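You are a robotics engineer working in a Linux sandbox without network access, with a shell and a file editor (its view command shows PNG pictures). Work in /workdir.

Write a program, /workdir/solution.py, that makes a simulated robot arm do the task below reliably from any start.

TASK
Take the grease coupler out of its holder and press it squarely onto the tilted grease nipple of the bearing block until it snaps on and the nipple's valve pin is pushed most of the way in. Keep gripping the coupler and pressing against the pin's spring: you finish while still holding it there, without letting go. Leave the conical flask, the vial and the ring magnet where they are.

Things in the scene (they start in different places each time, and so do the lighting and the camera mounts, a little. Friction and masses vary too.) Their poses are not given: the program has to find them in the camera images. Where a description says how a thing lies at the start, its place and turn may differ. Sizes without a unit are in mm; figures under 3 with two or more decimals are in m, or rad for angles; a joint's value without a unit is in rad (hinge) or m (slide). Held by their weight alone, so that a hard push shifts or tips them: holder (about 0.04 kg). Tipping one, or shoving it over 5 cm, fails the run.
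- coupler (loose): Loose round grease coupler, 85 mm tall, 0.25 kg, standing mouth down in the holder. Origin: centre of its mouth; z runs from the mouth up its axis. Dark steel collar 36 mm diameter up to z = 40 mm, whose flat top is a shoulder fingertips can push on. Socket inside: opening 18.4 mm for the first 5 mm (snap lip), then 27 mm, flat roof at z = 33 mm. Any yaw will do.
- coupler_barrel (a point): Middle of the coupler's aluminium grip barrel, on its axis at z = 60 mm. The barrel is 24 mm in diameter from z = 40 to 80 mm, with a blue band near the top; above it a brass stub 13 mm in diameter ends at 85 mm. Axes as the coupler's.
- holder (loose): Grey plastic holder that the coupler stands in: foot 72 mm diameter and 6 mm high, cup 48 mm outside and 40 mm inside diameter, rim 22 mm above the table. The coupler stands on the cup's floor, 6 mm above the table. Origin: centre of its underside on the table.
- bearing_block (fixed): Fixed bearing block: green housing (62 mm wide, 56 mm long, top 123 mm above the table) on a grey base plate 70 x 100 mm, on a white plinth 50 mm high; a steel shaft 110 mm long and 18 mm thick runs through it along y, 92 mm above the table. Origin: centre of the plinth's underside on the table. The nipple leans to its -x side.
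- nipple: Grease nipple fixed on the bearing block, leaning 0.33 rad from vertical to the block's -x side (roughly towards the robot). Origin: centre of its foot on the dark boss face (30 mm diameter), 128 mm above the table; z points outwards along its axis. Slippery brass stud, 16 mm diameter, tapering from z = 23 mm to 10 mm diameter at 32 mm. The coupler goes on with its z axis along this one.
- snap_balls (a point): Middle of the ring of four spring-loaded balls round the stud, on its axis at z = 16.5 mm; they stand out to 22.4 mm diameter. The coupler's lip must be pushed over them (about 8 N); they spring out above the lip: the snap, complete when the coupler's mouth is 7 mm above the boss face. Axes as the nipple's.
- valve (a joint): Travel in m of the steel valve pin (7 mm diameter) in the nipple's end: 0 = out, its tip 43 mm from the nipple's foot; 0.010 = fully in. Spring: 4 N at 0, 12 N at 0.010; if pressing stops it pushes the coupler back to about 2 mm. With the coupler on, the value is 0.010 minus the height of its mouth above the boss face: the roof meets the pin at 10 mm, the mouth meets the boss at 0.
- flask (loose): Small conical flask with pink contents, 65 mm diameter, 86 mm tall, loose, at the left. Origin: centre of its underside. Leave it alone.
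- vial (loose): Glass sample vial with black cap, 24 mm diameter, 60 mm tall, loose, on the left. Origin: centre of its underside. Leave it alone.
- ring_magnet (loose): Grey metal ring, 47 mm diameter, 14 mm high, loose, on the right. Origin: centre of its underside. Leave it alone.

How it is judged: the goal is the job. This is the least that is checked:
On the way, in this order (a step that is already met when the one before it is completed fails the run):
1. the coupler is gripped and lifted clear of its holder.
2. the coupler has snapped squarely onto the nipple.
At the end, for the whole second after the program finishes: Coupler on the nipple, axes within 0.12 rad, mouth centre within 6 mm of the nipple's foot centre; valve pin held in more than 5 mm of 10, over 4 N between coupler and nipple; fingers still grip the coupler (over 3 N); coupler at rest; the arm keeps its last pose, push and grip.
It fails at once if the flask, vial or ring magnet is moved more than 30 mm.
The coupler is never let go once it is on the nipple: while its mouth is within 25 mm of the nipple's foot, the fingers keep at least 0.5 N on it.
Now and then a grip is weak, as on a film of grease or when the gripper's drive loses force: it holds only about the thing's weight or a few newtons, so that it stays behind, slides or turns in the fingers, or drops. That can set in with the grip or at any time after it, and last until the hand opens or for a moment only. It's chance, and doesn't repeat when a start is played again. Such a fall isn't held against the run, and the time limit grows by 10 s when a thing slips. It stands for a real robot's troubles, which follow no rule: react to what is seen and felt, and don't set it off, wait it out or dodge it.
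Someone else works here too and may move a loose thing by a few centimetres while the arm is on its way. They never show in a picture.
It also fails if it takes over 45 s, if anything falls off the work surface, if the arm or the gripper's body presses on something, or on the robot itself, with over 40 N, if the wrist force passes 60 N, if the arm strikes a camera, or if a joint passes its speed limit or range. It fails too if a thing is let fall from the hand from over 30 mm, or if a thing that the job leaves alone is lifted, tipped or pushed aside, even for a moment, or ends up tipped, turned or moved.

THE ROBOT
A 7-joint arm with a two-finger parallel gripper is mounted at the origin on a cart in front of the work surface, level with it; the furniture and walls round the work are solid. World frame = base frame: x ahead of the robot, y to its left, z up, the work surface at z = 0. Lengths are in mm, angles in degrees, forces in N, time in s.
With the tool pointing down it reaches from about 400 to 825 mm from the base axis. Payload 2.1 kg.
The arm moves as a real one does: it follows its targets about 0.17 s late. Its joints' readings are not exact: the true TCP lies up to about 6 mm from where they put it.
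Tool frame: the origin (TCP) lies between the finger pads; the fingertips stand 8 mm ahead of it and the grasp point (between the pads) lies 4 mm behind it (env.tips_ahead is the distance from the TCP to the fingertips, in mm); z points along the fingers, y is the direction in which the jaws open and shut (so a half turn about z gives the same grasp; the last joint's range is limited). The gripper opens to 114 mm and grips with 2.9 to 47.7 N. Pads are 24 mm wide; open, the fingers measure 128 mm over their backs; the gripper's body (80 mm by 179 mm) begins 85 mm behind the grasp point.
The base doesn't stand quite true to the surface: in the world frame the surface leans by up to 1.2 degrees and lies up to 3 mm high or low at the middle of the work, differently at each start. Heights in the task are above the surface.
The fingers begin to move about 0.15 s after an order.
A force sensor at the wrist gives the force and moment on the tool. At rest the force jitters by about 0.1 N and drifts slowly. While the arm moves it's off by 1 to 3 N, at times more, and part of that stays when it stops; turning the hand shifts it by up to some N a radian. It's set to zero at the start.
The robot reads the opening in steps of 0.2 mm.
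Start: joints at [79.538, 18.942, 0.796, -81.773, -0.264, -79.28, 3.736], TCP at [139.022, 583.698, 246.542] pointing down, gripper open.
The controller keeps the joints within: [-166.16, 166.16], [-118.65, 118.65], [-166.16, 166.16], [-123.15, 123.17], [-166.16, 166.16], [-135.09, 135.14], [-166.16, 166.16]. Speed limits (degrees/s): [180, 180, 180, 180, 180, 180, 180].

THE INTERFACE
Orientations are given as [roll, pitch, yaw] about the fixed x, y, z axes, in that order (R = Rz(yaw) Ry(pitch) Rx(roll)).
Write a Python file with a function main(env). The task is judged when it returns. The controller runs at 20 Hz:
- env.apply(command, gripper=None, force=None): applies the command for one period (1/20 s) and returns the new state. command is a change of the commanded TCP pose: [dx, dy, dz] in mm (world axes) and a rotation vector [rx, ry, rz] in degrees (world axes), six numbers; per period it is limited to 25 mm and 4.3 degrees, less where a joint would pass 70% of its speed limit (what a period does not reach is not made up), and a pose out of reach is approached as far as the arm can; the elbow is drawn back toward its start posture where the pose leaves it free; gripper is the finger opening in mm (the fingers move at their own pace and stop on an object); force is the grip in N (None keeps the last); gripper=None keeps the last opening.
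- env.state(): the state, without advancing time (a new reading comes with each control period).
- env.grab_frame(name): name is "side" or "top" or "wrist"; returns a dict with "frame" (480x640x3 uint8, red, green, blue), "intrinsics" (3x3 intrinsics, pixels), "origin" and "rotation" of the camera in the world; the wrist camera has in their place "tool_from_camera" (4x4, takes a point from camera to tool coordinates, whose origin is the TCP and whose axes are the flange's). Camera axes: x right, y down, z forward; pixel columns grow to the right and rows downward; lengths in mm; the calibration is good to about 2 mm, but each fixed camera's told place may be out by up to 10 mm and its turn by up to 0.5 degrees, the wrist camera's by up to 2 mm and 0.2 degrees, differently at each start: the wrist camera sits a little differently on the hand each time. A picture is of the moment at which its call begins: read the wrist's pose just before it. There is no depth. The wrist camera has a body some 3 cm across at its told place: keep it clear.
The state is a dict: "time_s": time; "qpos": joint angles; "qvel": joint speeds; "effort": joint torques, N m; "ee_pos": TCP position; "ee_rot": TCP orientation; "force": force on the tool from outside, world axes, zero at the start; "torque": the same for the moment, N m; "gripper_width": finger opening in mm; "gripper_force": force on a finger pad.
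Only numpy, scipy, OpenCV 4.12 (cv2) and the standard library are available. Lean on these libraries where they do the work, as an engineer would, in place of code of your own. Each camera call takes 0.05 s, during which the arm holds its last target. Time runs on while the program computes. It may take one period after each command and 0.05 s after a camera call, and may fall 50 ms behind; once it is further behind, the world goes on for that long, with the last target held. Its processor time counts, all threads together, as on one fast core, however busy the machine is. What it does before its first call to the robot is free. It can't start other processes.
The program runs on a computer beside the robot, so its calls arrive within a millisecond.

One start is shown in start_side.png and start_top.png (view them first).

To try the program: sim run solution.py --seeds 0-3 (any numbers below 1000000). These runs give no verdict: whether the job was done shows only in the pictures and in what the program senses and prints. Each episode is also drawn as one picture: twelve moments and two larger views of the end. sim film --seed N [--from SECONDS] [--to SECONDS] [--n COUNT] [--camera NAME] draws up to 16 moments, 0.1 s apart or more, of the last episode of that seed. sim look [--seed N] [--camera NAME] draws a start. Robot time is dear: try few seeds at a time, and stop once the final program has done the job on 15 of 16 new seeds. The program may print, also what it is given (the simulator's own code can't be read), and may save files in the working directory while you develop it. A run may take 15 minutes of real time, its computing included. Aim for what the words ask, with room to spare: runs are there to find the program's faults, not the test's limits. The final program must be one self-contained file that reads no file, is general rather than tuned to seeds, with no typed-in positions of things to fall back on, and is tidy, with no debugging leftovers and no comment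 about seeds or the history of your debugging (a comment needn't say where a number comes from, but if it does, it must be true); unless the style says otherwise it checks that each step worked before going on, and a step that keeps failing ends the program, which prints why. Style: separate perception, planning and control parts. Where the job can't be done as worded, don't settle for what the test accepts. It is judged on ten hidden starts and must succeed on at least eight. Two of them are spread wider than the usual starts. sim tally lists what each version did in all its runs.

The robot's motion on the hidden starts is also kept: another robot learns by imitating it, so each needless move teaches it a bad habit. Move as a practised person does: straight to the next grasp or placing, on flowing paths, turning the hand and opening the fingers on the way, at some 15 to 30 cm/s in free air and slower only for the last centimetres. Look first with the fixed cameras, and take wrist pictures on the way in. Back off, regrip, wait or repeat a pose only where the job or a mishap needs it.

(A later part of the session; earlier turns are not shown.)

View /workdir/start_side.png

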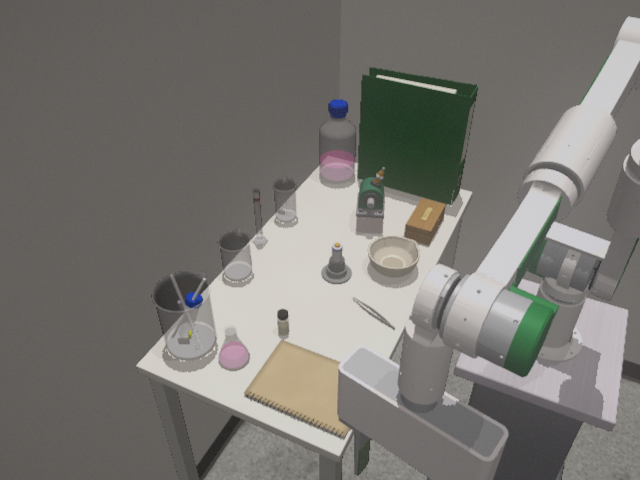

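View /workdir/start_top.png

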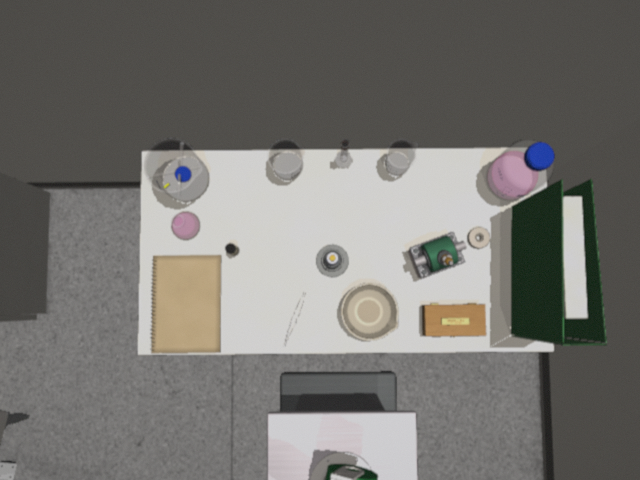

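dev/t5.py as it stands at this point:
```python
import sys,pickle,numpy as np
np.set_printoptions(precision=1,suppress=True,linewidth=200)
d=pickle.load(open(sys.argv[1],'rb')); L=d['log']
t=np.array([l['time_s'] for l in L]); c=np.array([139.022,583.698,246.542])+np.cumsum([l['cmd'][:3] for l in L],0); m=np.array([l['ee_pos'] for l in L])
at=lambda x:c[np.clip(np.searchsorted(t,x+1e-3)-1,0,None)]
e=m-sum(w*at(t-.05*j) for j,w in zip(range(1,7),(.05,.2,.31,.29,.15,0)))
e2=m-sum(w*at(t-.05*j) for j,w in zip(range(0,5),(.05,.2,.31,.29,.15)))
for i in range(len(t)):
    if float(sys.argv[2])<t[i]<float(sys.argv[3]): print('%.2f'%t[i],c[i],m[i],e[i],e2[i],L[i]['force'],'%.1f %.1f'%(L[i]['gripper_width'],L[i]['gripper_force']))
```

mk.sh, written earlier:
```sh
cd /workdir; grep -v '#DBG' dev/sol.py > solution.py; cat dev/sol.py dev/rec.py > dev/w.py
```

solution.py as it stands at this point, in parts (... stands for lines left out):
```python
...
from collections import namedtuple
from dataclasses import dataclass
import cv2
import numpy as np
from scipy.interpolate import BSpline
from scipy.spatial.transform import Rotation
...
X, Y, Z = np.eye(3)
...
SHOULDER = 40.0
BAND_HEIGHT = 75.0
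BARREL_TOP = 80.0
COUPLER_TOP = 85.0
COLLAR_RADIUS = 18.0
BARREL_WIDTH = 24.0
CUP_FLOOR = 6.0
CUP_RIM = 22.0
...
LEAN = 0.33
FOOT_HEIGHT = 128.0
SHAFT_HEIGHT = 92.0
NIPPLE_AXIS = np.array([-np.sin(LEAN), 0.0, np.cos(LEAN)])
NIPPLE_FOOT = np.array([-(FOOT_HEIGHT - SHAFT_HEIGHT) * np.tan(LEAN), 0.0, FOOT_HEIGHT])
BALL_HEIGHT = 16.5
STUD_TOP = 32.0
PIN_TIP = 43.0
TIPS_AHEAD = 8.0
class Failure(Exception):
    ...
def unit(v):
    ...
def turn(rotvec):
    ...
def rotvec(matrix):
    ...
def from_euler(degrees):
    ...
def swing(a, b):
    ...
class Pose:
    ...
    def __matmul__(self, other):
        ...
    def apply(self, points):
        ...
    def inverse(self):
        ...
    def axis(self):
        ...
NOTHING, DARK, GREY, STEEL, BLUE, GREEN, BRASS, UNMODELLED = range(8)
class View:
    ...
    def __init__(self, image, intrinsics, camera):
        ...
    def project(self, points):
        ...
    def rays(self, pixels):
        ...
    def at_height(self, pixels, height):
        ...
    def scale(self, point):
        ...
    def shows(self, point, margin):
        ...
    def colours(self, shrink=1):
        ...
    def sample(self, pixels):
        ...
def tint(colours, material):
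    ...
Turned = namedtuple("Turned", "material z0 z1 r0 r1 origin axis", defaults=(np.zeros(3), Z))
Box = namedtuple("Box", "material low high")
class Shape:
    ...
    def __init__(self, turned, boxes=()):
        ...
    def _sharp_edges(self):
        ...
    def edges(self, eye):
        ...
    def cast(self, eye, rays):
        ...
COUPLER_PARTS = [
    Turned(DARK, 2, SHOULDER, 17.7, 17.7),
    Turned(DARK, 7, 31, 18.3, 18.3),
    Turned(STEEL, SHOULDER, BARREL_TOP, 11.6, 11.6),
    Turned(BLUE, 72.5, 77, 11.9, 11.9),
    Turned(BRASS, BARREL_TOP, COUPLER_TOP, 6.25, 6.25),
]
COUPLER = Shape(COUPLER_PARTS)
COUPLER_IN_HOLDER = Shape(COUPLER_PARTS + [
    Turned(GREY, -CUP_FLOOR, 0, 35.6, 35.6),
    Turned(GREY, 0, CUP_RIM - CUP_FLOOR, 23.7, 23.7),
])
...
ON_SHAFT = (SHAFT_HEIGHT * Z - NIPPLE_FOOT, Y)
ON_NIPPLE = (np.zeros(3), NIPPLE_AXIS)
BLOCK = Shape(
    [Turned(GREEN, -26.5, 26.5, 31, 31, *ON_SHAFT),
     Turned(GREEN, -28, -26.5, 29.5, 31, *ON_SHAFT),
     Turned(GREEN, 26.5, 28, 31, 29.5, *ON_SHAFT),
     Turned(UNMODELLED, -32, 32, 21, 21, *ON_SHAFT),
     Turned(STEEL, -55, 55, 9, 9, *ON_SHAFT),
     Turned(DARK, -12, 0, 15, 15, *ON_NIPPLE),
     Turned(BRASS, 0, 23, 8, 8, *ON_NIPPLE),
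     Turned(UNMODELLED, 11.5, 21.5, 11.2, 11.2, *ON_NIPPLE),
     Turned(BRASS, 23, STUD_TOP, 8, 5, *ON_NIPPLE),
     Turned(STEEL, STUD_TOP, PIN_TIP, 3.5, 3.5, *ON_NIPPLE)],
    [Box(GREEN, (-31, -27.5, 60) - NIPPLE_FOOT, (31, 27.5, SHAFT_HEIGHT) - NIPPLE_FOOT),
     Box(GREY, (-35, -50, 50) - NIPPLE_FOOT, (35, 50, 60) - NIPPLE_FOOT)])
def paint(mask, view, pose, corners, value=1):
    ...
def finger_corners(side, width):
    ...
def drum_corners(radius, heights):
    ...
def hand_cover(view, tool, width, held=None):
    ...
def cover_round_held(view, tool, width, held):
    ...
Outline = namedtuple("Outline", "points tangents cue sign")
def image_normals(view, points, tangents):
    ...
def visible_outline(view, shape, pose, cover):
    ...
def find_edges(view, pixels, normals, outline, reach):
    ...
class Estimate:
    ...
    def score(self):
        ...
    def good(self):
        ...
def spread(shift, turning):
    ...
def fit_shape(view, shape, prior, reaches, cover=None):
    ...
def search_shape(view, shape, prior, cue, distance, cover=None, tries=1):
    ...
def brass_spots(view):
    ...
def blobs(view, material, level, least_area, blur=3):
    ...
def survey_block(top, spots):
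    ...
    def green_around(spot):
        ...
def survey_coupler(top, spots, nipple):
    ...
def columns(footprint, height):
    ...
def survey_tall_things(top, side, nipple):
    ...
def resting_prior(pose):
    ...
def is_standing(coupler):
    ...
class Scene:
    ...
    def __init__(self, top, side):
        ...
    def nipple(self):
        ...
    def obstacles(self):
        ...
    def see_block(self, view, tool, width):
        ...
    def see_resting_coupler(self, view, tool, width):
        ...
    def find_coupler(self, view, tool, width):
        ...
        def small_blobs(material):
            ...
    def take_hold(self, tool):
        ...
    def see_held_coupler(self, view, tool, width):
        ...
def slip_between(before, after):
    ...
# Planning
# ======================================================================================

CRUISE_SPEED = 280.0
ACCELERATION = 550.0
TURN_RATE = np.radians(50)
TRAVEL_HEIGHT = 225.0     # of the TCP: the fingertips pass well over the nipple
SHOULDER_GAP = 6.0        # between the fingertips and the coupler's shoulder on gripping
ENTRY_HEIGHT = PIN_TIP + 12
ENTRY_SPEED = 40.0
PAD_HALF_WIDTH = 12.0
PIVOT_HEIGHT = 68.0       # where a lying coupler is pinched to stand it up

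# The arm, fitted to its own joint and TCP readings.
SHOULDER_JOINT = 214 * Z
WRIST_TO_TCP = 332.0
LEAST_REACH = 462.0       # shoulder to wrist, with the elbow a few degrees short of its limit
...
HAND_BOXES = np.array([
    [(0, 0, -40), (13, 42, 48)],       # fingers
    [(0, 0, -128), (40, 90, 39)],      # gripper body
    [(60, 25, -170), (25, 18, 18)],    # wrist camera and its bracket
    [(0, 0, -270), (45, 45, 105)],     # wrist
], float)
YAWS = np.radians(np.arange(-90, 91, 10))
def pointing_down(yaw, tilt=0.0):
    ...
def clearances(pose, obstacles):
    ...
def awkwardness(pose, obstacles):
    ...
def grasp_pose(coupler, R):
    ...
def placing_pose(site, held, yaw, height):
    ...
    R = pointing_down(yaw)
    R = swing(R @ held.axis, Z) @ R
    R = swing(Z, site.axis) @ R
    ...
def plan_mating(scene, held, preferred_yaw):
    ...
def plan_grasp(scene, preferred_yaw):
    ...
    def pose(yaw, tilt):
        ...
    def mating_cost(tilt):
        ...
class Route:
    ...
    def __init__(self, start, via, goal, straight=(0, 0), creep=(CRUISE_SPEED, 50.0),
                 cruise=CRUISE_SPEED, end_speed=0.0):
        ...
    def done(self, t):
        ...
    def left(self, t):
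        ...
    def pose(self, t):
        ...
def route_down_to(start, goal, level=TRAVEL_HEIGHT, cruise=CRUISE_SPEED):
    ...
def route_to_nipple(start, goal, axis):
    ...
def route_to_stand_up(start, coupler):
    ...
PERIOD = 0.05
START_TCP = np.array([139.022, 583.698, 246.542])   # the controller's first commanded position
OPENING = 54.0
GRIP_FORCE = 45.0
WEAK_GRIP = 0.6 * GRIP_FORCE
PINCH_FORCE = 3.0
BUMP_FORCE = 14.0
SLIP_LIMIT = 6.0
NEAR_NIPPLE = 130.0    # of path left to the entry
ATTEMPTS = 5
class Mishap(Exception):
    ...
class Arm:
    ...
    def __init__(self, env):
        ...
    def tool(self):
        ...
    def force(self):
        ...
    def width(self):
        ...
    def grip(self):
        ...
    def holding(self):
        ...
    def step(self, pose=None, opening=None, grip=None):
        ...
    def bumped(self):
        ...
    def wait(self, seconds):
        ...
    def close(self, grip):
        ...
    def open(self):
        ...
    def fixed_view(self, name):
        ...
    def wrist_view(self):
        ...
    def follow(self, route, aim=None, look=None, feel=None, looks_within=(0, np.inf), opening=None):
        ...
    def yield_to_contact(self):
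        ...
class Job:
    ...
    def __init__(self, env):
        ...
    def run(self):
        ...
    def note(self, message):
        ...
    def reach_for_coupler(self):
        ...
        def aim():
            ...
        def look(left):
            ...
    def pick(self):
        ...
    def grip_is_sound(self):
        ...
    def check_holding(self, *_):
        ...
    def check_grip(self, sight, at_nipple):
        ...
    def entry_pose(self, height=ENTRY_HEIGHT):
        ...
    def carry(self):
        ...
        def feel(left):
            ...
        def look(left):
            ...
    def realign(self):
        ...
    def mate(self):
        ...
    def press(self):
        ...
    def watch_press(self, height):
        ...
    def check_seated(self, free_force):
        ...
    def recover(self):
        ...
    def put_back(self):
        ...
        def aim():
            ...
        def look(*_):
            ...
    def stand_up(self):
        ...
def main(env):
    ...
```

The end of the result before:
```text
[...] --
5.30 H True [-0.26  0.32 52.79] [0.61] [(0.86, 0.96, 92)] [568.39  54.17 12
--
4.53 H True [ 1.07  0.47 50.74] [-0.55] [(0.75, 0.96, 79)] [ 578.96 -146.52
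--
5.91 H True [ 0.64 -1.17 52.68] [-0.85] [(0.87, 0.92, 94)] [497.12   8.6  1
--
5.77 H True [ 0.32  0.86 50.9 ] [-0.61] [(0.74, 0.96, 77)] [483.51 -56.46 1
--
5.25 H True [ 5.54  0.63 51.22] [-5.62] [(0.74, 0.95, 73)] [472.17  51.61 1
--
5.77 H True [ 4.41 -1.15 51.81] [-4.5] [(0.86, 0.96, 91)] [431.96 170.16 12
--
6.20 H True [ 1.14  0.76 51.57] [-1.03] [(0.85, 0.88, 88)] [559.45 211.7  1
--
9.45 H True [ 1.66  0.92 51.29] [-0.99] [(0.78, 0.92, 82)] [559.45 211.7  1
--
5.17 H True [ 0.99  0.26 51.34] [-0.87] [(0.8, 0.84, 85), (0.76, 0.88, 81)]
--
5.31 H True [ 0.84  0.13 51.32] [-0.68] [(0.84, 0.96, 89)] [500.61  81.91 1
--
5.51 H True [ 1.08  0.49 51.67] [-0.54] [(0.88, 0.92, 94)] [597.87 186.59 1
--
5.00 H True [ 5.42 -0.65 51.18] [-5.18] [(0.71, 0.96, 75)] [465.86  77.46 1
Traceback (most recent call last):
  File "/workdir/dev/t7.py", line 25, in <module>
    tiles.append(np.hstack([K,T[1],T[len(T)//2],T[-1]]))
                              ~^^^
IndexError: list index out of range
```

```bash
cd /workdir; sed -i 's/SHOULDER_GAP = 6.0 /SHOULDER_GAP = 7.0 /' dev/sol.py; sh dev/mk.sh
cat > dev/inj2.py <<'E'

_apply=_Rec.apply
def _inject(s,c,g=None,f=None):
    st=s.e.state(); s.h=getattr(s,'h',0); s.over=getattr(s,'over',False)
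    if st['gripper_force']>30 or s.h: s.h+=1
    if s.h>=WEAK_AT and not s.over:
        if g is not None and g>30: s.over=True
        else: f=WEAK_F
    return _apply(s,c,g,f)
_Rec.apply=_inject
E
cat > dev/inj3.py <<'E'

_sc=survey_coupler
def survey_coupler(*a):
    p=_sc(*a); return Pose(p.R,p.p+(35,-30,0))
_press=Job.press
def _p(self):
    if not hasattr(self,'once'):
        self.once=1; b=self.scene.block; b.pose=Pose(b.pose.R,b.pose.p+(0,7,0))
    return _press(self)
Job.press=_p
E
f(){ sim run dev/wi.py --seeds $1 | awk '!/    (press|held|pick) /||NR%'$2'==0' | cut -c1-170; }
(cat dev/w.py; echo DROP_AT=21; cat dev/inj.py) > dev/wi.py; f 2,13 4
(cat dev/w.py; echo "WEAK_AT=22;WEAK_F=3.0"; cat dev/inj2.py) > dev/wi.py; f 3 4
(cat dev/w.py; echo "WEAK_AT=50;WEAK_F=4.0"; cat dev/inj2.py) > dev/wi.py; f 5 3
(cat dev/w.py dev/inj3.py) > dev/wi.py; f 6 3
```

```text
seed 2: ran (25.02 s, 0.22 s of it while the program computed)
  peaks (forces smoothed over 0.04 s; joint_speed as a share of its limit): {'wrist_N': 10.07, 'joint_speed': 0.27}
  printed:
    pick 3.18 0 [ 474.8 -201.9    4.3]
    pick 4.18 0 [ 476.9 -200.6    1. ]
    grip 0.0 [ 1.3 -0.  53.7] 23.256 44.89661539904773 [ 0.1  0.1 -1.6]
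    held 5.78 [-0.3  0.5 55.9] [-0.6  0. ] [597.9 186.6 128. ] 0 (8, 0.89, 89) 23.3 44.9
    6.9 s: the grip has gone weak (0.0 N)
    found 26 [585.  -37.1  18.2] [ 0.99  0.12 -0.12] 0.8794642857142857 115
    pick 8.91 0 [584.7 -37.1  29.9]
    pick 9.91 0 [585.  -36.1  20. ]
    pick 10.91 0 [585.7 -35.8  22.9]
    found 20 [562.3 -40.1  -3.6] [-0.   -0.01  1.  ] 0.9703947368421053 143
    pick 15.17 0 [562.5 -40.4  -2.9]
    pick 16.17 0 [563.  -40.6  -3. ]
    grip 10.0 [ 0.2 -0.  55.3] 23.256 44.94577922858298 [-0.   0.4  0.3]
    held 17.62 [-0.3  0.4 57.1] [-0.7  0. ] [597.9 186.6 128. ] 0 (1, 0.85, 85) 23.3 44.9
    held 18.62 [-0.5  0.4 57.2] [-0.6  0. ] [597.9 186.6 128. ] 0 (1, 0.86, 87) 23.3 44.9
    held 19.62 [-0.4  0.3 57.4] [-0.8  0. ] [588.9 176.1 126.4] 2 (1, 0.96, 93) 23.3 44.9
    press 20.32 53.0 60.2 [ 0.8 -0.7  0.5] [0. 0. 0.] 0
    press 20.52 47.0 52.3 [-0.5 -0.5 -0.2] [0. 0. 0.] 0
    press 20.72 39.0 45.2 [ 0.3  0.4 -0.1] [0. 0. 0.] 0
    press 20.92 33.0 37.5 [ 0.3 -0.3  0.2] [0. 0. 0.] 0
    press 21.12 25.8 31.2 [-0.2 -0.2  0.5] [0. 0. 0.] 0
    press 21.37 20.8 23.6 [-0.4 -0.2  0.1] [0. 0. 0.] 0
    press 21.57 17.2 20.1 [-0.2 -0.6 -0.1] [0. 0. 0.] 0
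    press 21.82 13.8 17.8 [-1.8 -1.7 11.6] [0. 0. 0.] 0
    press 22.02 10.5 15.5 [-1.2 -2.3  8.2] [-0.1 -0.1  0. ] 0
    press 22.27 7.3 7.9 [-0.2  0.4 -2.3] [-0.1 -0.1  0. ] 1
    press 22.47 4.6 6.0 [-0.7  0.6 -0.2] [-0.1 -0.1  0. ] 1
    press 22.72 2.3 4.7 [-1.4 -0.1  6.1] [-0.1 -0.1  0. ] 1
    press 22.92 0.5 3.0 [-1.5 -0.6  7.9] [-0.1 -0.1  0. ] 1
    press 23.17 -0.9 0.8 [-1.2 -0.8  9.6] [-0.1 -0.1  0. ] 1
    Done: mouth -0.5 mm above the boss, 0.003 rad off its axis, pressing 10.7 N, gripping 44.9 N
    data/r_834d1514.pkl
seed 13: ran (23.58 s, 0.18 s of it while the program computed)
  peaks (forces smoothed over 0.04 s; joint_speed as a share of its limit): {'wrist_N': 9.74, 'joint_speed': 0.3}
  printed:
    pick 2.41 0 [602.5 194.3   6.4]
    pick 3.41 0 [602.8 195.1   6.3]
    grip 59.99999999999999 [ 0.4  0.1 54.1] 23.256 44.97927915304899 [-0.4 -0.1  3.8]
    held 5.01 [-0.8  1.  57.4] [-0.5  0. ] [ 557.2 -206.   128. ] 0 (1, 0.97, 95) 23.3 45.0
    5.9 s: the grip has gone weak (0.0 N)
    found 18 [562.   75.6  16.6] [ 0.94 -0.34 -0.11] 0.8623188405797102 100
    pick 7.86 0 [560.7  75.1  17.2]
    pick 8.86 0 [559.1  75.5  22. ]
    pick 9.86 0 [559.3  75.3  24.7]
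    found 20 [533.8  82.   -1.1] [0.01 0.   1.  ] 0.872156862745098 120
    pick 13.97 0 [533.9  81.6  -2.1]
    pick 14.97 0 [534.2  81.3  -0.6]
    grip -20.0 [-1.2  0.7 55.2] 23.256 45.000041127204895 [-0.  -0.2  0.2]
    held 16.68 [-1.1  1.3 55.5] [ 0.5 -0. ] [ 557.2 -206.   128. ] 0 (1, 0.92, 91) 23.3 45.0
    held 17.68 [-1.   1.4 54.9] [ 0.7 -0. ] [ 557.2 -206.   128. ] 0 (1, 0.93, 92) 23.3 45.0
    held 18.68 [-1.   1.4 55.4] [ 0.5 -0. ] [ 546.7 -216.7  125.5] 4 (1, 0.91, 89) 23.3 45.0
    press 18.88 51.0 55.8 [-0.  -0.3 -0.3] [0. 0. 0.] 0
    press 19.12 43.0 49.0 [-0.   0.7  0.8] [0. 0. 0.] 0
    held 19.32 [-1.2  1.3 55.4] [ 0.6 -0. ] [ 546.8 -216.6  125.6] 5 (1, 0.91, 89) 23.3 45.0
    press 19.52 29.2 34.6 [-0.5 -0.3 -0.3] [0. 0. 0.] 0
    press 19.73 23.0 27.8 [-0.4 -0.3 -0.3] [0. 0. 0.] 0
    press 19.98 19.0 21.8 [ 0.4  0.7 -0.2] [0. 0. 0.] 0
    press 20.18 15.5 18.6 [-1.2 -0.1  4.1] [0. 0. 0.] 0
    press 20.43 12.1 17.0 [-2.1  0.6 10.6] [-0.1  0.   0. ] 0
    press 20.62 8.9 11.3 [-1.1  0.4  1.5] [-0.1  0.   0. ] 1
    press 20.88 5.9 7.0 [ 0.1  1.2 -2.8] [-0.1  0.   0. ] 1
    press 21.07 3.4 5.9 [-1.3  2.1  3.8] [-0.1  0.   0. ] 1
    press 21.32 1.3 3.9 [-1.5  1.9  6.8] [-0.1  0.1  0. ] 1
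    press 21.52 -0.2 1.9 [-1.6  1.5  8.3] [-0.1  0.1  0. ] 1
    Done: mouth -0.7 mm above the boss, 0.001 rad off its axis, pressing 10.4 N, gripping 45.0 N
    data/r_1470c50d.pkl
seed 2 drawn, picture: /workdir/pics/film_23_2.png
seed 13 drawn, picture: /workdir/pics/film_23_13.png
2 run
seed 3: ran (15.52 s, 0.42 s of it while the program computed)
  peaks (forces smoothed over 0.04 s; joint_speed as a share of its limit): {'wrist_N': 21.45, 'joint_speed': 0.17}
  printed:
    pick 2.58 0 [597.   55.1   6.2]
    pick 3.58 0 [598.2  55.8   5.9]
    grip 0.0 [ 1.8  0.1 53.1] 23.256 44.9863290268695 [-0.  -0.3 -0.9]
    held 5.12 [ 0.9  0.3 55.6] [-1.5  0. ] [ 566.7 -209.3  128. ] 0 (1, 0.93, 92) 23.3 45.0
    6.2 s: the grip has gone weak (3.0 N)
    Stopped: the coupler cannot be found
    data/r_5cf3588f.pkl
seed 3 drawn, picture: /workdir/pics/film_24_3.png
1 run
seed 5: ran (12.3 s, 0.1 s of it while the program computed)
  peaks (forces smoothed over 0.04 s; joint_speed as a share of its limit): {'wrist_N': 9.61, 'joint_speed': 0.19}
  printed:
    pick 2.9 0 [571.1  65.4   7.1]
    pick 3.65 0 [571.3  65.6   4.2]
    grip 0.0 [ 0.8 -0.5 53.3] 23.256 44.88816504366696 [ 0.2  0.1 -1.4]
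    held 5.05 [-0.5  0.6 56.7] [-0.5  0. ] [ 468.4 -195.6  128. ] 0 (9, 0.86, 92) 23.3 44.9
    held 5.8 [-0.4  0.4 57. ] [-0.6  0. ] [ 468.4 -195.6  128. ] 0 (9, 0.88, 95) 23.3 44.9
    held 6.55 [-0.3  0.5 56.5] [-0.5  0.1] [ 470.1 -203.6  121.8] 2 (1, 0.86, 86) 23.3 44.9
    press 7.15 55.0 62.2 [0. 0. 0.] [0. 0. 0.] 0
    press 7.25 51.0 57.3 [ 1.5 -0.4  0.4] [0. 0. 0.] 0
    press 7.45 45.0 50.8 [ 0.4 -0.5 -0.3] [0. 0. 0.] 0
    press 7.6 39.0 45.2 [-0.1 -0.1 -0.6] [0. 0. 0.] 0
    press 7.7 35.0 41.3 [ 0.2 -0.4 -0.3] [0. 0. 0.] 0
    press 7.9 29.2 34.6 [ 0.6  0.8 -0.2] [0. 0. 0.] 0
    press 8.05 24.4 29.5 [ 0.6  0.7 -0.6] [0. 0. 0.] 0
    press 8.25 20.8 23.5 [-0.1  0.9 -0.2] [0. 0. 0.] 0
    press 8.4 18.1 21.1 [ 0.1 -0.1 -0.6] [0. 0. 0.] 0
    press 8.55 15.5 18.0 [ 0.1  0.9 -0.2] [0. 0. 0.] 0
    press 8.75 13.0 16.3 [0.5 1.3 8.2] [0. 0. 0.] 0
    press 8.9 10.5 15.2 [ 0.6  1.6 10.7] [0. 0. 0.] 0
    press 9.05 8.1 15.9 [ 0.3  2.  12.7] [0. 0. 0.] 0
    press 9.25 5.7 11.0 [0.5 0.7 2.7] [0. 0. 0.] 1
    press 9.4 3.4 7.8 [ 0.7  0.8 -2.3] [0. 0. 0.] 1
    press 9.6 1.4 5.0 [0.9 0.5 0.6] [0. 0. 0.] 1
    press 9.75 -0.1 4.5 [-0.7  1.2  5. ] [0. 0. 0.] 1
    press 9.9 -1.5 3.5 [-1.   1.6  6.9] [0. 0. 0.] 1
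    press 10.1 -2.5 1.8 [-1.   1.3  8.2] [0. 0. 0.] 1
    press 10.25 -3.6 0.7 [-0.9  0.6  8.6] [0. 0. 0.] 1
    press 10.4 -4.6 -0.3 [-0.8  0.9  9.3] [0. 0. 0.] 1
    Done: mouth -1.6 mm above the boss, 0.042 rad off its axis, pressing 10.2 N, gripping 4.2 N
    data/r_cb3dae79.pkl
seed 5 drawn, picture: /workdir/pics/film_25_5.png
1 run
seed 6: ran (15.92 s, 0.12 s of it while the program computed)
  peaks (forces smoothed over 0.04 s; joint_speed as a share of its limit): {'wrist_N': 22.0, 'joint_speed': 0.27}
  printed:
    pick 3.73 0 [ 548.9 -157.5    9.9]
    pick 4.47 0 [ 549.1 -157.8    8.6]
    grip 0.0 [ 0.3  0.1 53.3] 23.256 44.992228176270146 [-0.2  0.3 -1.2]
    held 5.72 [-0.9  0.9 55.3] [0.7 0. ] [549.5 107.4 127.6] 1 (1, 0.86, 79) 23.3 45.0
    held 6.47 [-0.8  0.9 55. ] [0.7 0. ] [549.5 107.4 127.6] 1 (1, 0.84, 80) 23.3 45.0
    held 7.22 [-0.9  0.8 55.1] [0.6 0. ] [549.5 107.4 127.6] 1 (1, 0.85, 86) 23.3 45.0
    held 7.97 [-0.7  1.  54.6] [0.7 0. ] [549.9 105.1 128.4] 4 (1, 0.9, 87) 23.3 45.0
    held 8.12 [-1.   0.9 55. ] [0.7 0. ] [549.9 112.  128.7] 5 (1, 0.89, 86) 23.3 45.0
    press 8.28 47.0 51.8 [ 0.3  0.3 -0.3] [0. 0. 0.] 0
    press 8.43 41.0 47.2 [-0.2  1.3  0.6] [0. 0. 0.] 0
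    held 8.57 [-0.9  0.9 55. ] [0.7 0. ] [549.9 112.  128.7] 5 (1, 0.88, 87) 23.3 45.0
    press 8.72 31.0 37.9 [-0.6  0.6  8.1] [0. 0. 0.] 0
    press 8.88 25.4 33.3 [-1.3  1.  11.6] [0. 0. 0.] 0
    9.3 s: the coupler caught on the nipple
    held 10.53 [-0.8  1.  54.9] [0.6 0. ] [549.9 112.  128.7] 5 (1, 0.86, 84) 23.3 45.0
    held 11.53 [-0.8  1.  54.4] [0.7 0. ] [549.8 104.9 128.9] 6 (1, 0.88, 83) 23.3 45.0
    press 11.68 47.0 52.4 [ 0.9 -0.8 -0.4] [0. 0. 0.] 0
    press 11.82 41.0 47.2 [ 0.7 -0.4 -0. ] [0. 0. 0.] 0
    held 11.97 [-0.9  0.9 55.4] [0.6 0. ] [549.8 104.9 128.9] 6 (1, 0.89, 86) 23.3 45.0
    press 12.12 31.0 36.1 [-0.3 -0.   0.3] [0. 0. 0.] 0
    press 12.28 25.8 31.2 [-0.2 -0.2 -0.2] [0. 0. 0.] 0
    press 12.43 21.8 26.2 [-0.7  0.2  0.2] [0. 0. 0.] 0
    press 12.62 19.0 21.8 [ 0.3 -0.1 -0.4] [0. 0. 0.] 0
    press 12.78 16.4 19.9 [-1.4  0.2  5.7] [0. 0. 0.] 0
    press 12.97 13.8 18.3 [-2.4 -0.3 10.5] [-0.1  0.   0. ] 0
    press 13.12 11.3 14.3 [-0.5  1.1  2.2] [-0.1 -0.   0. ] 1
    press 13.28 8.9 10.9 [-0.2  0.2 -2.3] [-0.1 -0.   0. ] 1
    press 13.47 6.6 7.9 [-0.1  1.1 -2.1] [-0.1 -0.   0. ] 1
    press 13.62 4.4 7.3 [-1.3  0.8  4.6] [-0.1 -0.   0. ] 1
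    press 13.78 2.4 5.7 [-1.5  0.4  7.6] [-0.1 -0.   0. ] 1
    press 13.97 1.0 3.3 [-2.1  0.3  8.4] [-0.1 -0.   0. ] 1
    press 14.12 -0.1 2.1 [-1.8  0.4  9.8] [-0.1 -0.   0. ] 1
    Done: mouth 1.1 mm above the boss, 0.002 rad off its axis, pressing 10.5 N, gripping 45.0 N
    data/r_9ade5fae.pkl
seed 6 drawn, picture: /workdir/pics/film_26_6.png
1 run
```

```bash
cd /workdir; sim film --seed 3 --from 5.8 --to 9.4 --n 16 --camera wrist;  python3 dev/t5.py data/r_5cf3588f.pkl 5.8 9 | sed -E 's/^([0-9.]+) (\[[^]]*\]) (\[[^]]*\]) \[[^]]*\] \[[^]]*\]/\1 \2 \3/'; python3 dev/t7.py data/r_5cf3588f.pkl data/r_cb3dae79.pkl | cut -c1-190
```

View /workdir/m.png

View /workdir/pics/film_24_3.png

```text
picture: /workdir/pics/part_0_3.png
5.83 [576.3 -14.5 254.9] [585.8  23.9 230.4] [ 0.9 -1.5 -3. ] 23.3 45.0
5.88 [570.6 -33.4 262.2] [584.3  13.9 240.4] [-0.2  0.8 -1.9] 23.3 45.0
5.97 [564.7 -52.8 267.7] [576.1 -11.5 255.5] [-0.1 -1.  -1.8] 23.9 3.0
6.03 [560.8 -65.9 270.6] [573.4 -24.3 260.6] [ 0.2 -3.2 -3.1] 23.9 3.0
6.08 [558.  -75.1 272.4] [569.1 -36.5 265. ] [ 0.1 -2.8 -2.1] 23.9 3.0
6.12 [556.4 -80.4 273.3] [565.3 -48.8 268.8] [ 0.8 -4.6 -3.1] 23.9 3.0
6.17 [556.  -81.8 273.5] [561.8 -60.7 271.8] [-0.7 -5.1 -2. ] 23.9 3.0
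6.28 [556.5 -80.1 273.5] [556.3 -79.3 275.3] [-0.7 -2.6 -2.8] 23.9 3.0
6.33 [557.  -78.5 273.5] [555.7 -83.6 275.8] [-0.1 -3.8 -2.2] 23.9 3.0
6.38 [557.9 -75.7 273.5] [555.6 -81.8 275.3] [-0.2 -2.4 -3.4] 23.9 3.0
6.42 [560.1 -68.4 273.4] [556.1 -79.3 274.6] [ 0.1 -3.8 -3.1] 23.9 3.0
6.53 [563.1 -58.1 272.9] [558.8 -69.9 274. ] [-0.7 -2.  -3.3] 23.9 3.0
6.58 [565.7 -49.5 272.3] [559.8 -65.9 273.9] [ 0.6 -1.6 -2.3] 23.9 3.0
6.62 [568.6 -39.6 271.5] [560.4 -62.4 273.3] [ 0.7 -1.4 -1.8] 23.9 3.0
6.67 [573.8 -22.5 269.3] [561.2 -58.3 272.2] [-0.  -2.2 -3. ] 23.9 3.0
6.78 [579.6  -3.1 265.3] [566.4 -43.8 270.6] [ 2.5 -2.3 -2.4] 23.9 3.0
6.83 [583.5   9.7 261.4] [569.1 -32.1 269.4] [-1.1 -3.  -3.1] 23.9 3.0
6.88 [587.   21.4 256.4] [573.4 -19.6 267.4] [-0.2 -2.8 -3.3] 23.9 3.0
6.92 [591.3  35.9 247. ] [577.6  -5.4 264.5] [ 1.5 -1.7 -1.8] 23.9 3.0
7.03 [594.4  46.1 235.4] [585.4  21.9 254.9] [ 3.1 -1.7 -3.7] 23.9 3.0
7.08 [595.9  50.8 226.3] [587.5  30.8 249.7] [ 0.5 -2.4 -1.3] 23.9 3.0
7.12 [596.8  54.  215.6] [590.2  38.  243.2] [ 2.3 -1.8 -4.2] 23.9 3.0
7.17 [597.4  56.  196.5] [592.4  44.9 235.1] [-0.5 -2.2 -2.8] 23.9 3.0
7.28 [597.5  56.1 175.5] [595.2  53.9 214.5] [ 0.4 -1.6 -4.8] 23.9 3.0
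7.33 [597.5  56.1 161.9] [597.2  56.  205.4] [ 0.  -2.8 -0.8] 23.9 3.0
7.38 [597.5  56.1 149.3] [600.3  57.  193.4] [ 0.3 -2.4 -1.9] 23.9 3.0
7.42 [597.5  56.  132.2] [601.6  58.  180.1] [ 1.7 -0.6 -2.8] 23.9 3.0
7.53 [597.5  56.  117.2] [600.1  59.1 153.3] [ 2.1 -2.3 -5.4] 23.9 3.0
7.58 [597.5  56.  108.4] [600.2  59.2 142.8] [ 0.4 -1.9 -3.1] 23.9 3.0
7.62 [597.5  56.  100.6] [600.8  59.2 132.4] [ 1.1 -1.7 -3.3] 23.9 3.0
7.67 [597.5  56.   90.6] [601.   59.3 122.5] [-0.1 -3.5 -2.8] 23.9 3.0
7.78 [597.5  56.   82.8] [600.5  59.3 104.8] [-0.1 -4.  -3.8] 23.9 3.0
7.83 [597.5  56.   78.8] [599.9  59.   98.2] [-0.3 -3.6 -2.2] 23.9 3.0
7.88 [597.5  56.1  75.7] [599.8  58.7  92.1] [ 0.5 -3.2 -1.7] 23.9 3.0
7.92 [597.5  56.1  72. ] [599.3  58.2  86.6] [-0.5 -2.3 -2.1] 23.9 3.0
8.03 [597.5  56.1  68.1] [598.6  57.4  78.1] [-0.3 -2.1 -2.4] 23.9 3.0
8.07 [597.5  56.1  65.6] [598.4  57.   75.1] [ 0.9 -2.6 -2.4] 23.9 3.0
8.12 [597.5  56.1  63.3] [596.3  56.4  73.2] [-1.6 -2.8  4.6] 23.9 3.0
8.18 [597.5  56.1  61.8] [596.3  56.2  71.1] [-1.9 -2.7  4.9] 23.9 3.0
8.28 [597.9  56.   61.3] [597.6  56.   67.7] [-3.5 -1.7 11.2] 23.9 7.8
8.32 [597.9  56.   61.3] [597.3  56.   67.2] [-4.5 -1.9 16.8] 23.9 11.2
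8.38 [597.9  56.   61.3] [597.1  56.   67. ] [-5.6 -1.9 19.3] 23.9 12.6
8.43 [597.9  56.   61.3] [597.4  56.   67.1] [-5.6 -2.2 20.1] 23.9 12.6
8.47 [597.9  56.   61.3] [597.5  56.1  67.1] [-5.9 -1.8 20.6] 23.3 50.8
8.53 [597.9  56.   61.3] [597.6  56.1  67.2] [-5.7 -1.7 20.3] 23.3 50.7
8.57 [597.9  56.   61.3] [597.6  56.1  67.2] [-5.8 -1.8 20.4] 23.3 50.7
8.62 [597.9  56.   61.3] [598.4  55.6  66.5] [-1.4 -2.6  5.7] 26.1 2.2
8.68 [597.9  56.   61.3] [600.2  55.8  63.7] [ 0.3 -1.9 -0.4] 31.6 0.0
8.72 [597.9  56.   61.3] [600.5  55.3  62.6] [ 0.9 -2.1 -0.8] 37.9 0.0
8.78 [597.9  56.   61.3] [600.1  54.8  62. ] [ 0.3 -1.8 -0.4] 44.5 0.0
8.82 [597.9  56.   61.3] [599.7  54.5  61.6] [-0.2 -2.4 -0.3] 50.4 0.0
8.97 [597.9  56.   62.6] [598.8  55.4  61.2] [ 0.7 -2.4 -0. ] 53.9 0.0
data/r_5cf3588f.pkl
2.58 C True [597.05  55.09   6.16] [(0.74, 1.0, 154)] 0.010
2.83 C True [597.73  55.87   8.04] [(0.85, 1.0, 198)] 0.010
3.08 C True [598.05  55.69   7.27] [(0.87, 1.0, 204)] 0.010
3.33 C True [598.21  55.66   6.64] [(0.89, 1.0, 204)] 0.010
3.58 C True [598.23  55.84   5.92] [(0.93, 1.0, 188)] 0.010
3.83 C True [598.27  55.88   5.34] [(0.9, 1.0, 172)] 0.010
take [ 1.77  0.03 53.11] [-1.32  0.  ]
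4.88 H True [ 1.01  0.32 55.14] [-1.5] [(0.88, 0.96, 91)] [ 566.71 -209.28  128.  ] [] 0.007
5.12 H True [ 0.92  0.25 55.56] [-1.53] [(0.91, 0.96, 94)] [ 566.71 -209.28  128.  ] [] 0.005
5.38 H True [ 0.9   0.19 55.63] [-1.52] [(0.9, 0.96, 93)] [ 566.71 -209.28  128.  ] [] 0.005
5.62 H True [ 0.95  0.16 55.71] [-1.56] [(0.95, 0.96, 98)] [ 566.71 -209.28  128.  ] [] 0.005
5.88 H True [ 0.86  0.15 55.81] [-1.55] [(0.95, 0.96, 99)] [ 566.71 -209.28  128.  ] [] 0.005
6.17 H True [ 0.8   0.22 55.74] [-1.41] [(0.85, 0.96, 88)] [ 562.87 -205.15  126.37] [(0.75, 0.88, 145)] 0.019
6.42 H True [ 0.75  0.32 55.13] [-1.07] [(0.82, 0.92, 88)] [ 562.63 -205.61  125.1 ] [(0.85, 0.92, 155)] 0.013
6.67 H True [ 0.99  0.32 55.11] [-1.3] [(0.85, 0.92, 90)] [ 562.67 -205.68  124.9 ] [(0.76, 0.89, 146)] 0.013
6.92 H True [ 0.9   0.32 55.08] [-1.22] [(0.9, 0.92, 95)] [ 562.67 -205.68  124.9 ] [] 0.005
7.17 H True [ 0.91  0.26 55.36] [-1.31] [(0.92, 0.92, 98)] [ 562.67 -205.68  124.9 ] [] 0.005
7.42 H True [ 0.94  0.25 55.52] [-1.38] [(0.92, 0.92, 97)] [ 562.67 -205.68  124.9 ] [] 0.005
7.67 H True [ 0.91  0.32 55.28] [-1.3] [(0.9, 0.92, 95)] [ 562.67 -205.68  124.9 ] [] 0.005
7.92 H True [ 0.95  0.36 55.  ] [-1.28] [(0.9, 0.92, 95)] [ 562.67 -205.68  124.9 ] [] 0.005
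8.18 H True [ 3.8   0.02 54.48] [-6.5] [(0.8, 0.91, 81)] [ 562.67 -205.68  124.9 ] [] 0.005
8.82 C False [598.27  55.88   5.34] [(0.11, 0.31, 15), (0.16, 0.57, 20)] 0.015
8.88 C False [598.27  55.88   5.34] [(0.16, 0.57, 21), (0.11, 0.31, 16)] 0.015
10.57 C False [598.27  55.88   5.34] [(0.25, 0.78, 59), (0.06, 0.0, 7)] 0.015
11.62 C False [598.27  55.88   5.34] [(0.24, 1.0, 55), (0.13, 0.12, 30)] 0.016
12.83 C False [598.27  55.88   5.34] [(0.2, 0.74, 49), (0.1, 0.0, 15)] 0.015
14.07 C False [598.27  55.88   5.34] [(0.25, 0.54, 50), (0.04, 0.04, 10)] 0.016
data/r_cb3dae79.pkl
2.40 C True [569.98  65.21   5.87] [(0.76, 1.0, 154)] 0.010
2.65 C True [570.41  65.71   6.79] [(0.67, 0.96, 143)] 0.010
2.90 C True [571.06  65.43   7.06] [(0.79, 1.0, 185)] 0.009
3.15 C True [571.42  65.29   6.34] [(0.82, 1.0, 193)] 0.008
3.40 C True [571.34  65.49   4.98] [(0.78, 0.92, 163)] 0.008
3.65 C True [571.25  65.63   4.23] [(0.85, 0.96, 168)] 0.008
take [ 0.79 -0.41 53.26] [-0.42  0.  ]
4.80 H True [-0.    0.81 55.23] [-0.33] [(0.85, 0.84, 89), (0.87, 0.8, 91), (0.87, 0.8, 90), (0.4, 0.29, 44), (0.4, 0.25, 43), (0.24, 0.08, 31), (0.24, 0.08, 31), (0.84, 0.92, 87)] [ 468.37 
5.05 H True [-0.45  0.57 56.71] [-0.48] [(0.88, 0.84, 92), (0.84, 0.76, 87), (0.84, 0.76, 87), (0.38, 0.17, 41), (0.3, 0.12, 33), (0.28, 0.04, 35), (0.28, 0.0, 35), (0.86, 0.84, 89), (0.86, 
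5.30 H True [-0.27  0.64 55.95] [-0.35] [(0.85, 0.8, 88), (0.83, 0.76, 86), (0.83, 0.76, 87), (0.23, 0.24, 26), (0.37, 0.12, 40), (0.22, 0.04, 28), (0.16, 0.0, 19), (0.86, 0.84, 89), (0.86, 
5.55 H True [-0.38  0.51 56.77] [-0.53] [(0.89, 0.84, 92), (0.84, 0.76, 87), (0.81, 0.72, 84), (0.42, 0.25, 46), (0.45, 0.29, 49), (0.18, 0.04, 21), (0.23, 0.04, 25), (0.87, 0.8, 90), (0.86,
5.80 H True [-0.36  0.42 56.97] [-0.6] [(0.91, 0.84, 95), (0.84, 0.76, 88), (0.8, 0.72, 85), (0.33, 0.17, 36), (0.31, 0.21, 34), (0.21, 0.08, 26), (0.25, 0.04, 27), (0.88, 0.84, 92), (0.85, 
6.05 H True [-0.24  0.58 55.82] [-0.35] [(0.88, 0.8, 92), (0.84, 0.76, 88), (0.25, 0.17, 24), (0.42, 0.29, 46), (0.17, 0.12, 17), (0.18, 0.08, 23), (0.28, 0.04, 26), (0.89, 0.84, 93), (0.2, 
6.30 H True [-0.38  0.52 56.55] [-0.47] [(0.81, 0.84, 84), (0.76, 0.76, 80), (0.13, 0.21, 12), (0.4, 0.25, 44), (0.17, 0.24, 16), (0.21, 0.08, 25), (0.14, 0.08, 13), (0.8, 0.84, 83), (0.17, 
6.55 H True [-0.28  0.52 56.47] [-0.54] [(0.84, 0.88, 86)] [ 470.83 -203.19  121.57] [(0.9, 0.93, 142)] 0.010
6.80 H True [-0.1   0.68 55.59] [-0.38] [(0.82, 0.84, 84), (0.75, 0.76, 77), (0.19, 0.31, 17), (0.23, 0.12, 27), (0.16, 0.35, 14), (0.18, 0.04, 23), (0.13, 0.0, 11), (0.81, 0.92, 83)] [ 471.
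7.05 H True [-0.25  0.47 56.42] [-0.53] [(0.83, 0.88, 86)] [ 471.42 -202.91  121.69] [(0.83, 0.92, 94)] 0.010
7.25 H True [-0.05  0.64 55.52] [-0.37] [(0.83, 0.84, 85), (0.79, 0.76, 82), (0.16, 0.23, 14), (0.36, 0.21, 40), (0.09, 0.08, 8), (0.2, 0.04, 26), (0.15, 0.0, 12), (0.81, 0.88, 84)] [ 471.54
7.70 H True [-0.52  0.63 55.81] [-0.16] [(0.82, 0.96, 87)] [ 471.54 -202.91  121.51] [(0.89, 0.98, 80)] 0.009
8.15 H True [-0.63  0.63 55.83] [-0.07] [(0.82, 0.92, 89)] [ 471.57 -202.89  121.41] [(0.89, 1.0, 73)] 0.009
8.60 H True [-0.86  0.66 55.46] [0.29] [(0.86, 0.92, 93)] [ 471.54 -202.88  121.42] [(0.9, 1.0, 73)] 0.009
9.05 H True [-2.24  0.86 53.33] [2.08] [(0.68, 0.88, 70)] [ 471.53 -202.84  121.28] [(0.88, 1.0, 69)] 0.009
9.50 H True [ 0.26  0.69 52.98] [-1.16] [(0.75, 0.96, 77)] [ 471.56 -202.85  121.35] [(0.89, 0.97, 70)] 0.009
9.95 H True [-0.41  0.73 52.81] [-0.42] [(0.81, 0.92, 86)] [ 471.58 -202.82  121.37] [(0.91, 1.0, 72)] 0.009
10.40 H True [-1.11  0.69 53.01] [0.23] [(0.78, 0.88, 83)] [ 471.57 -202.84  121.27] [(0.91, 1.0, 70)] 0.009
```

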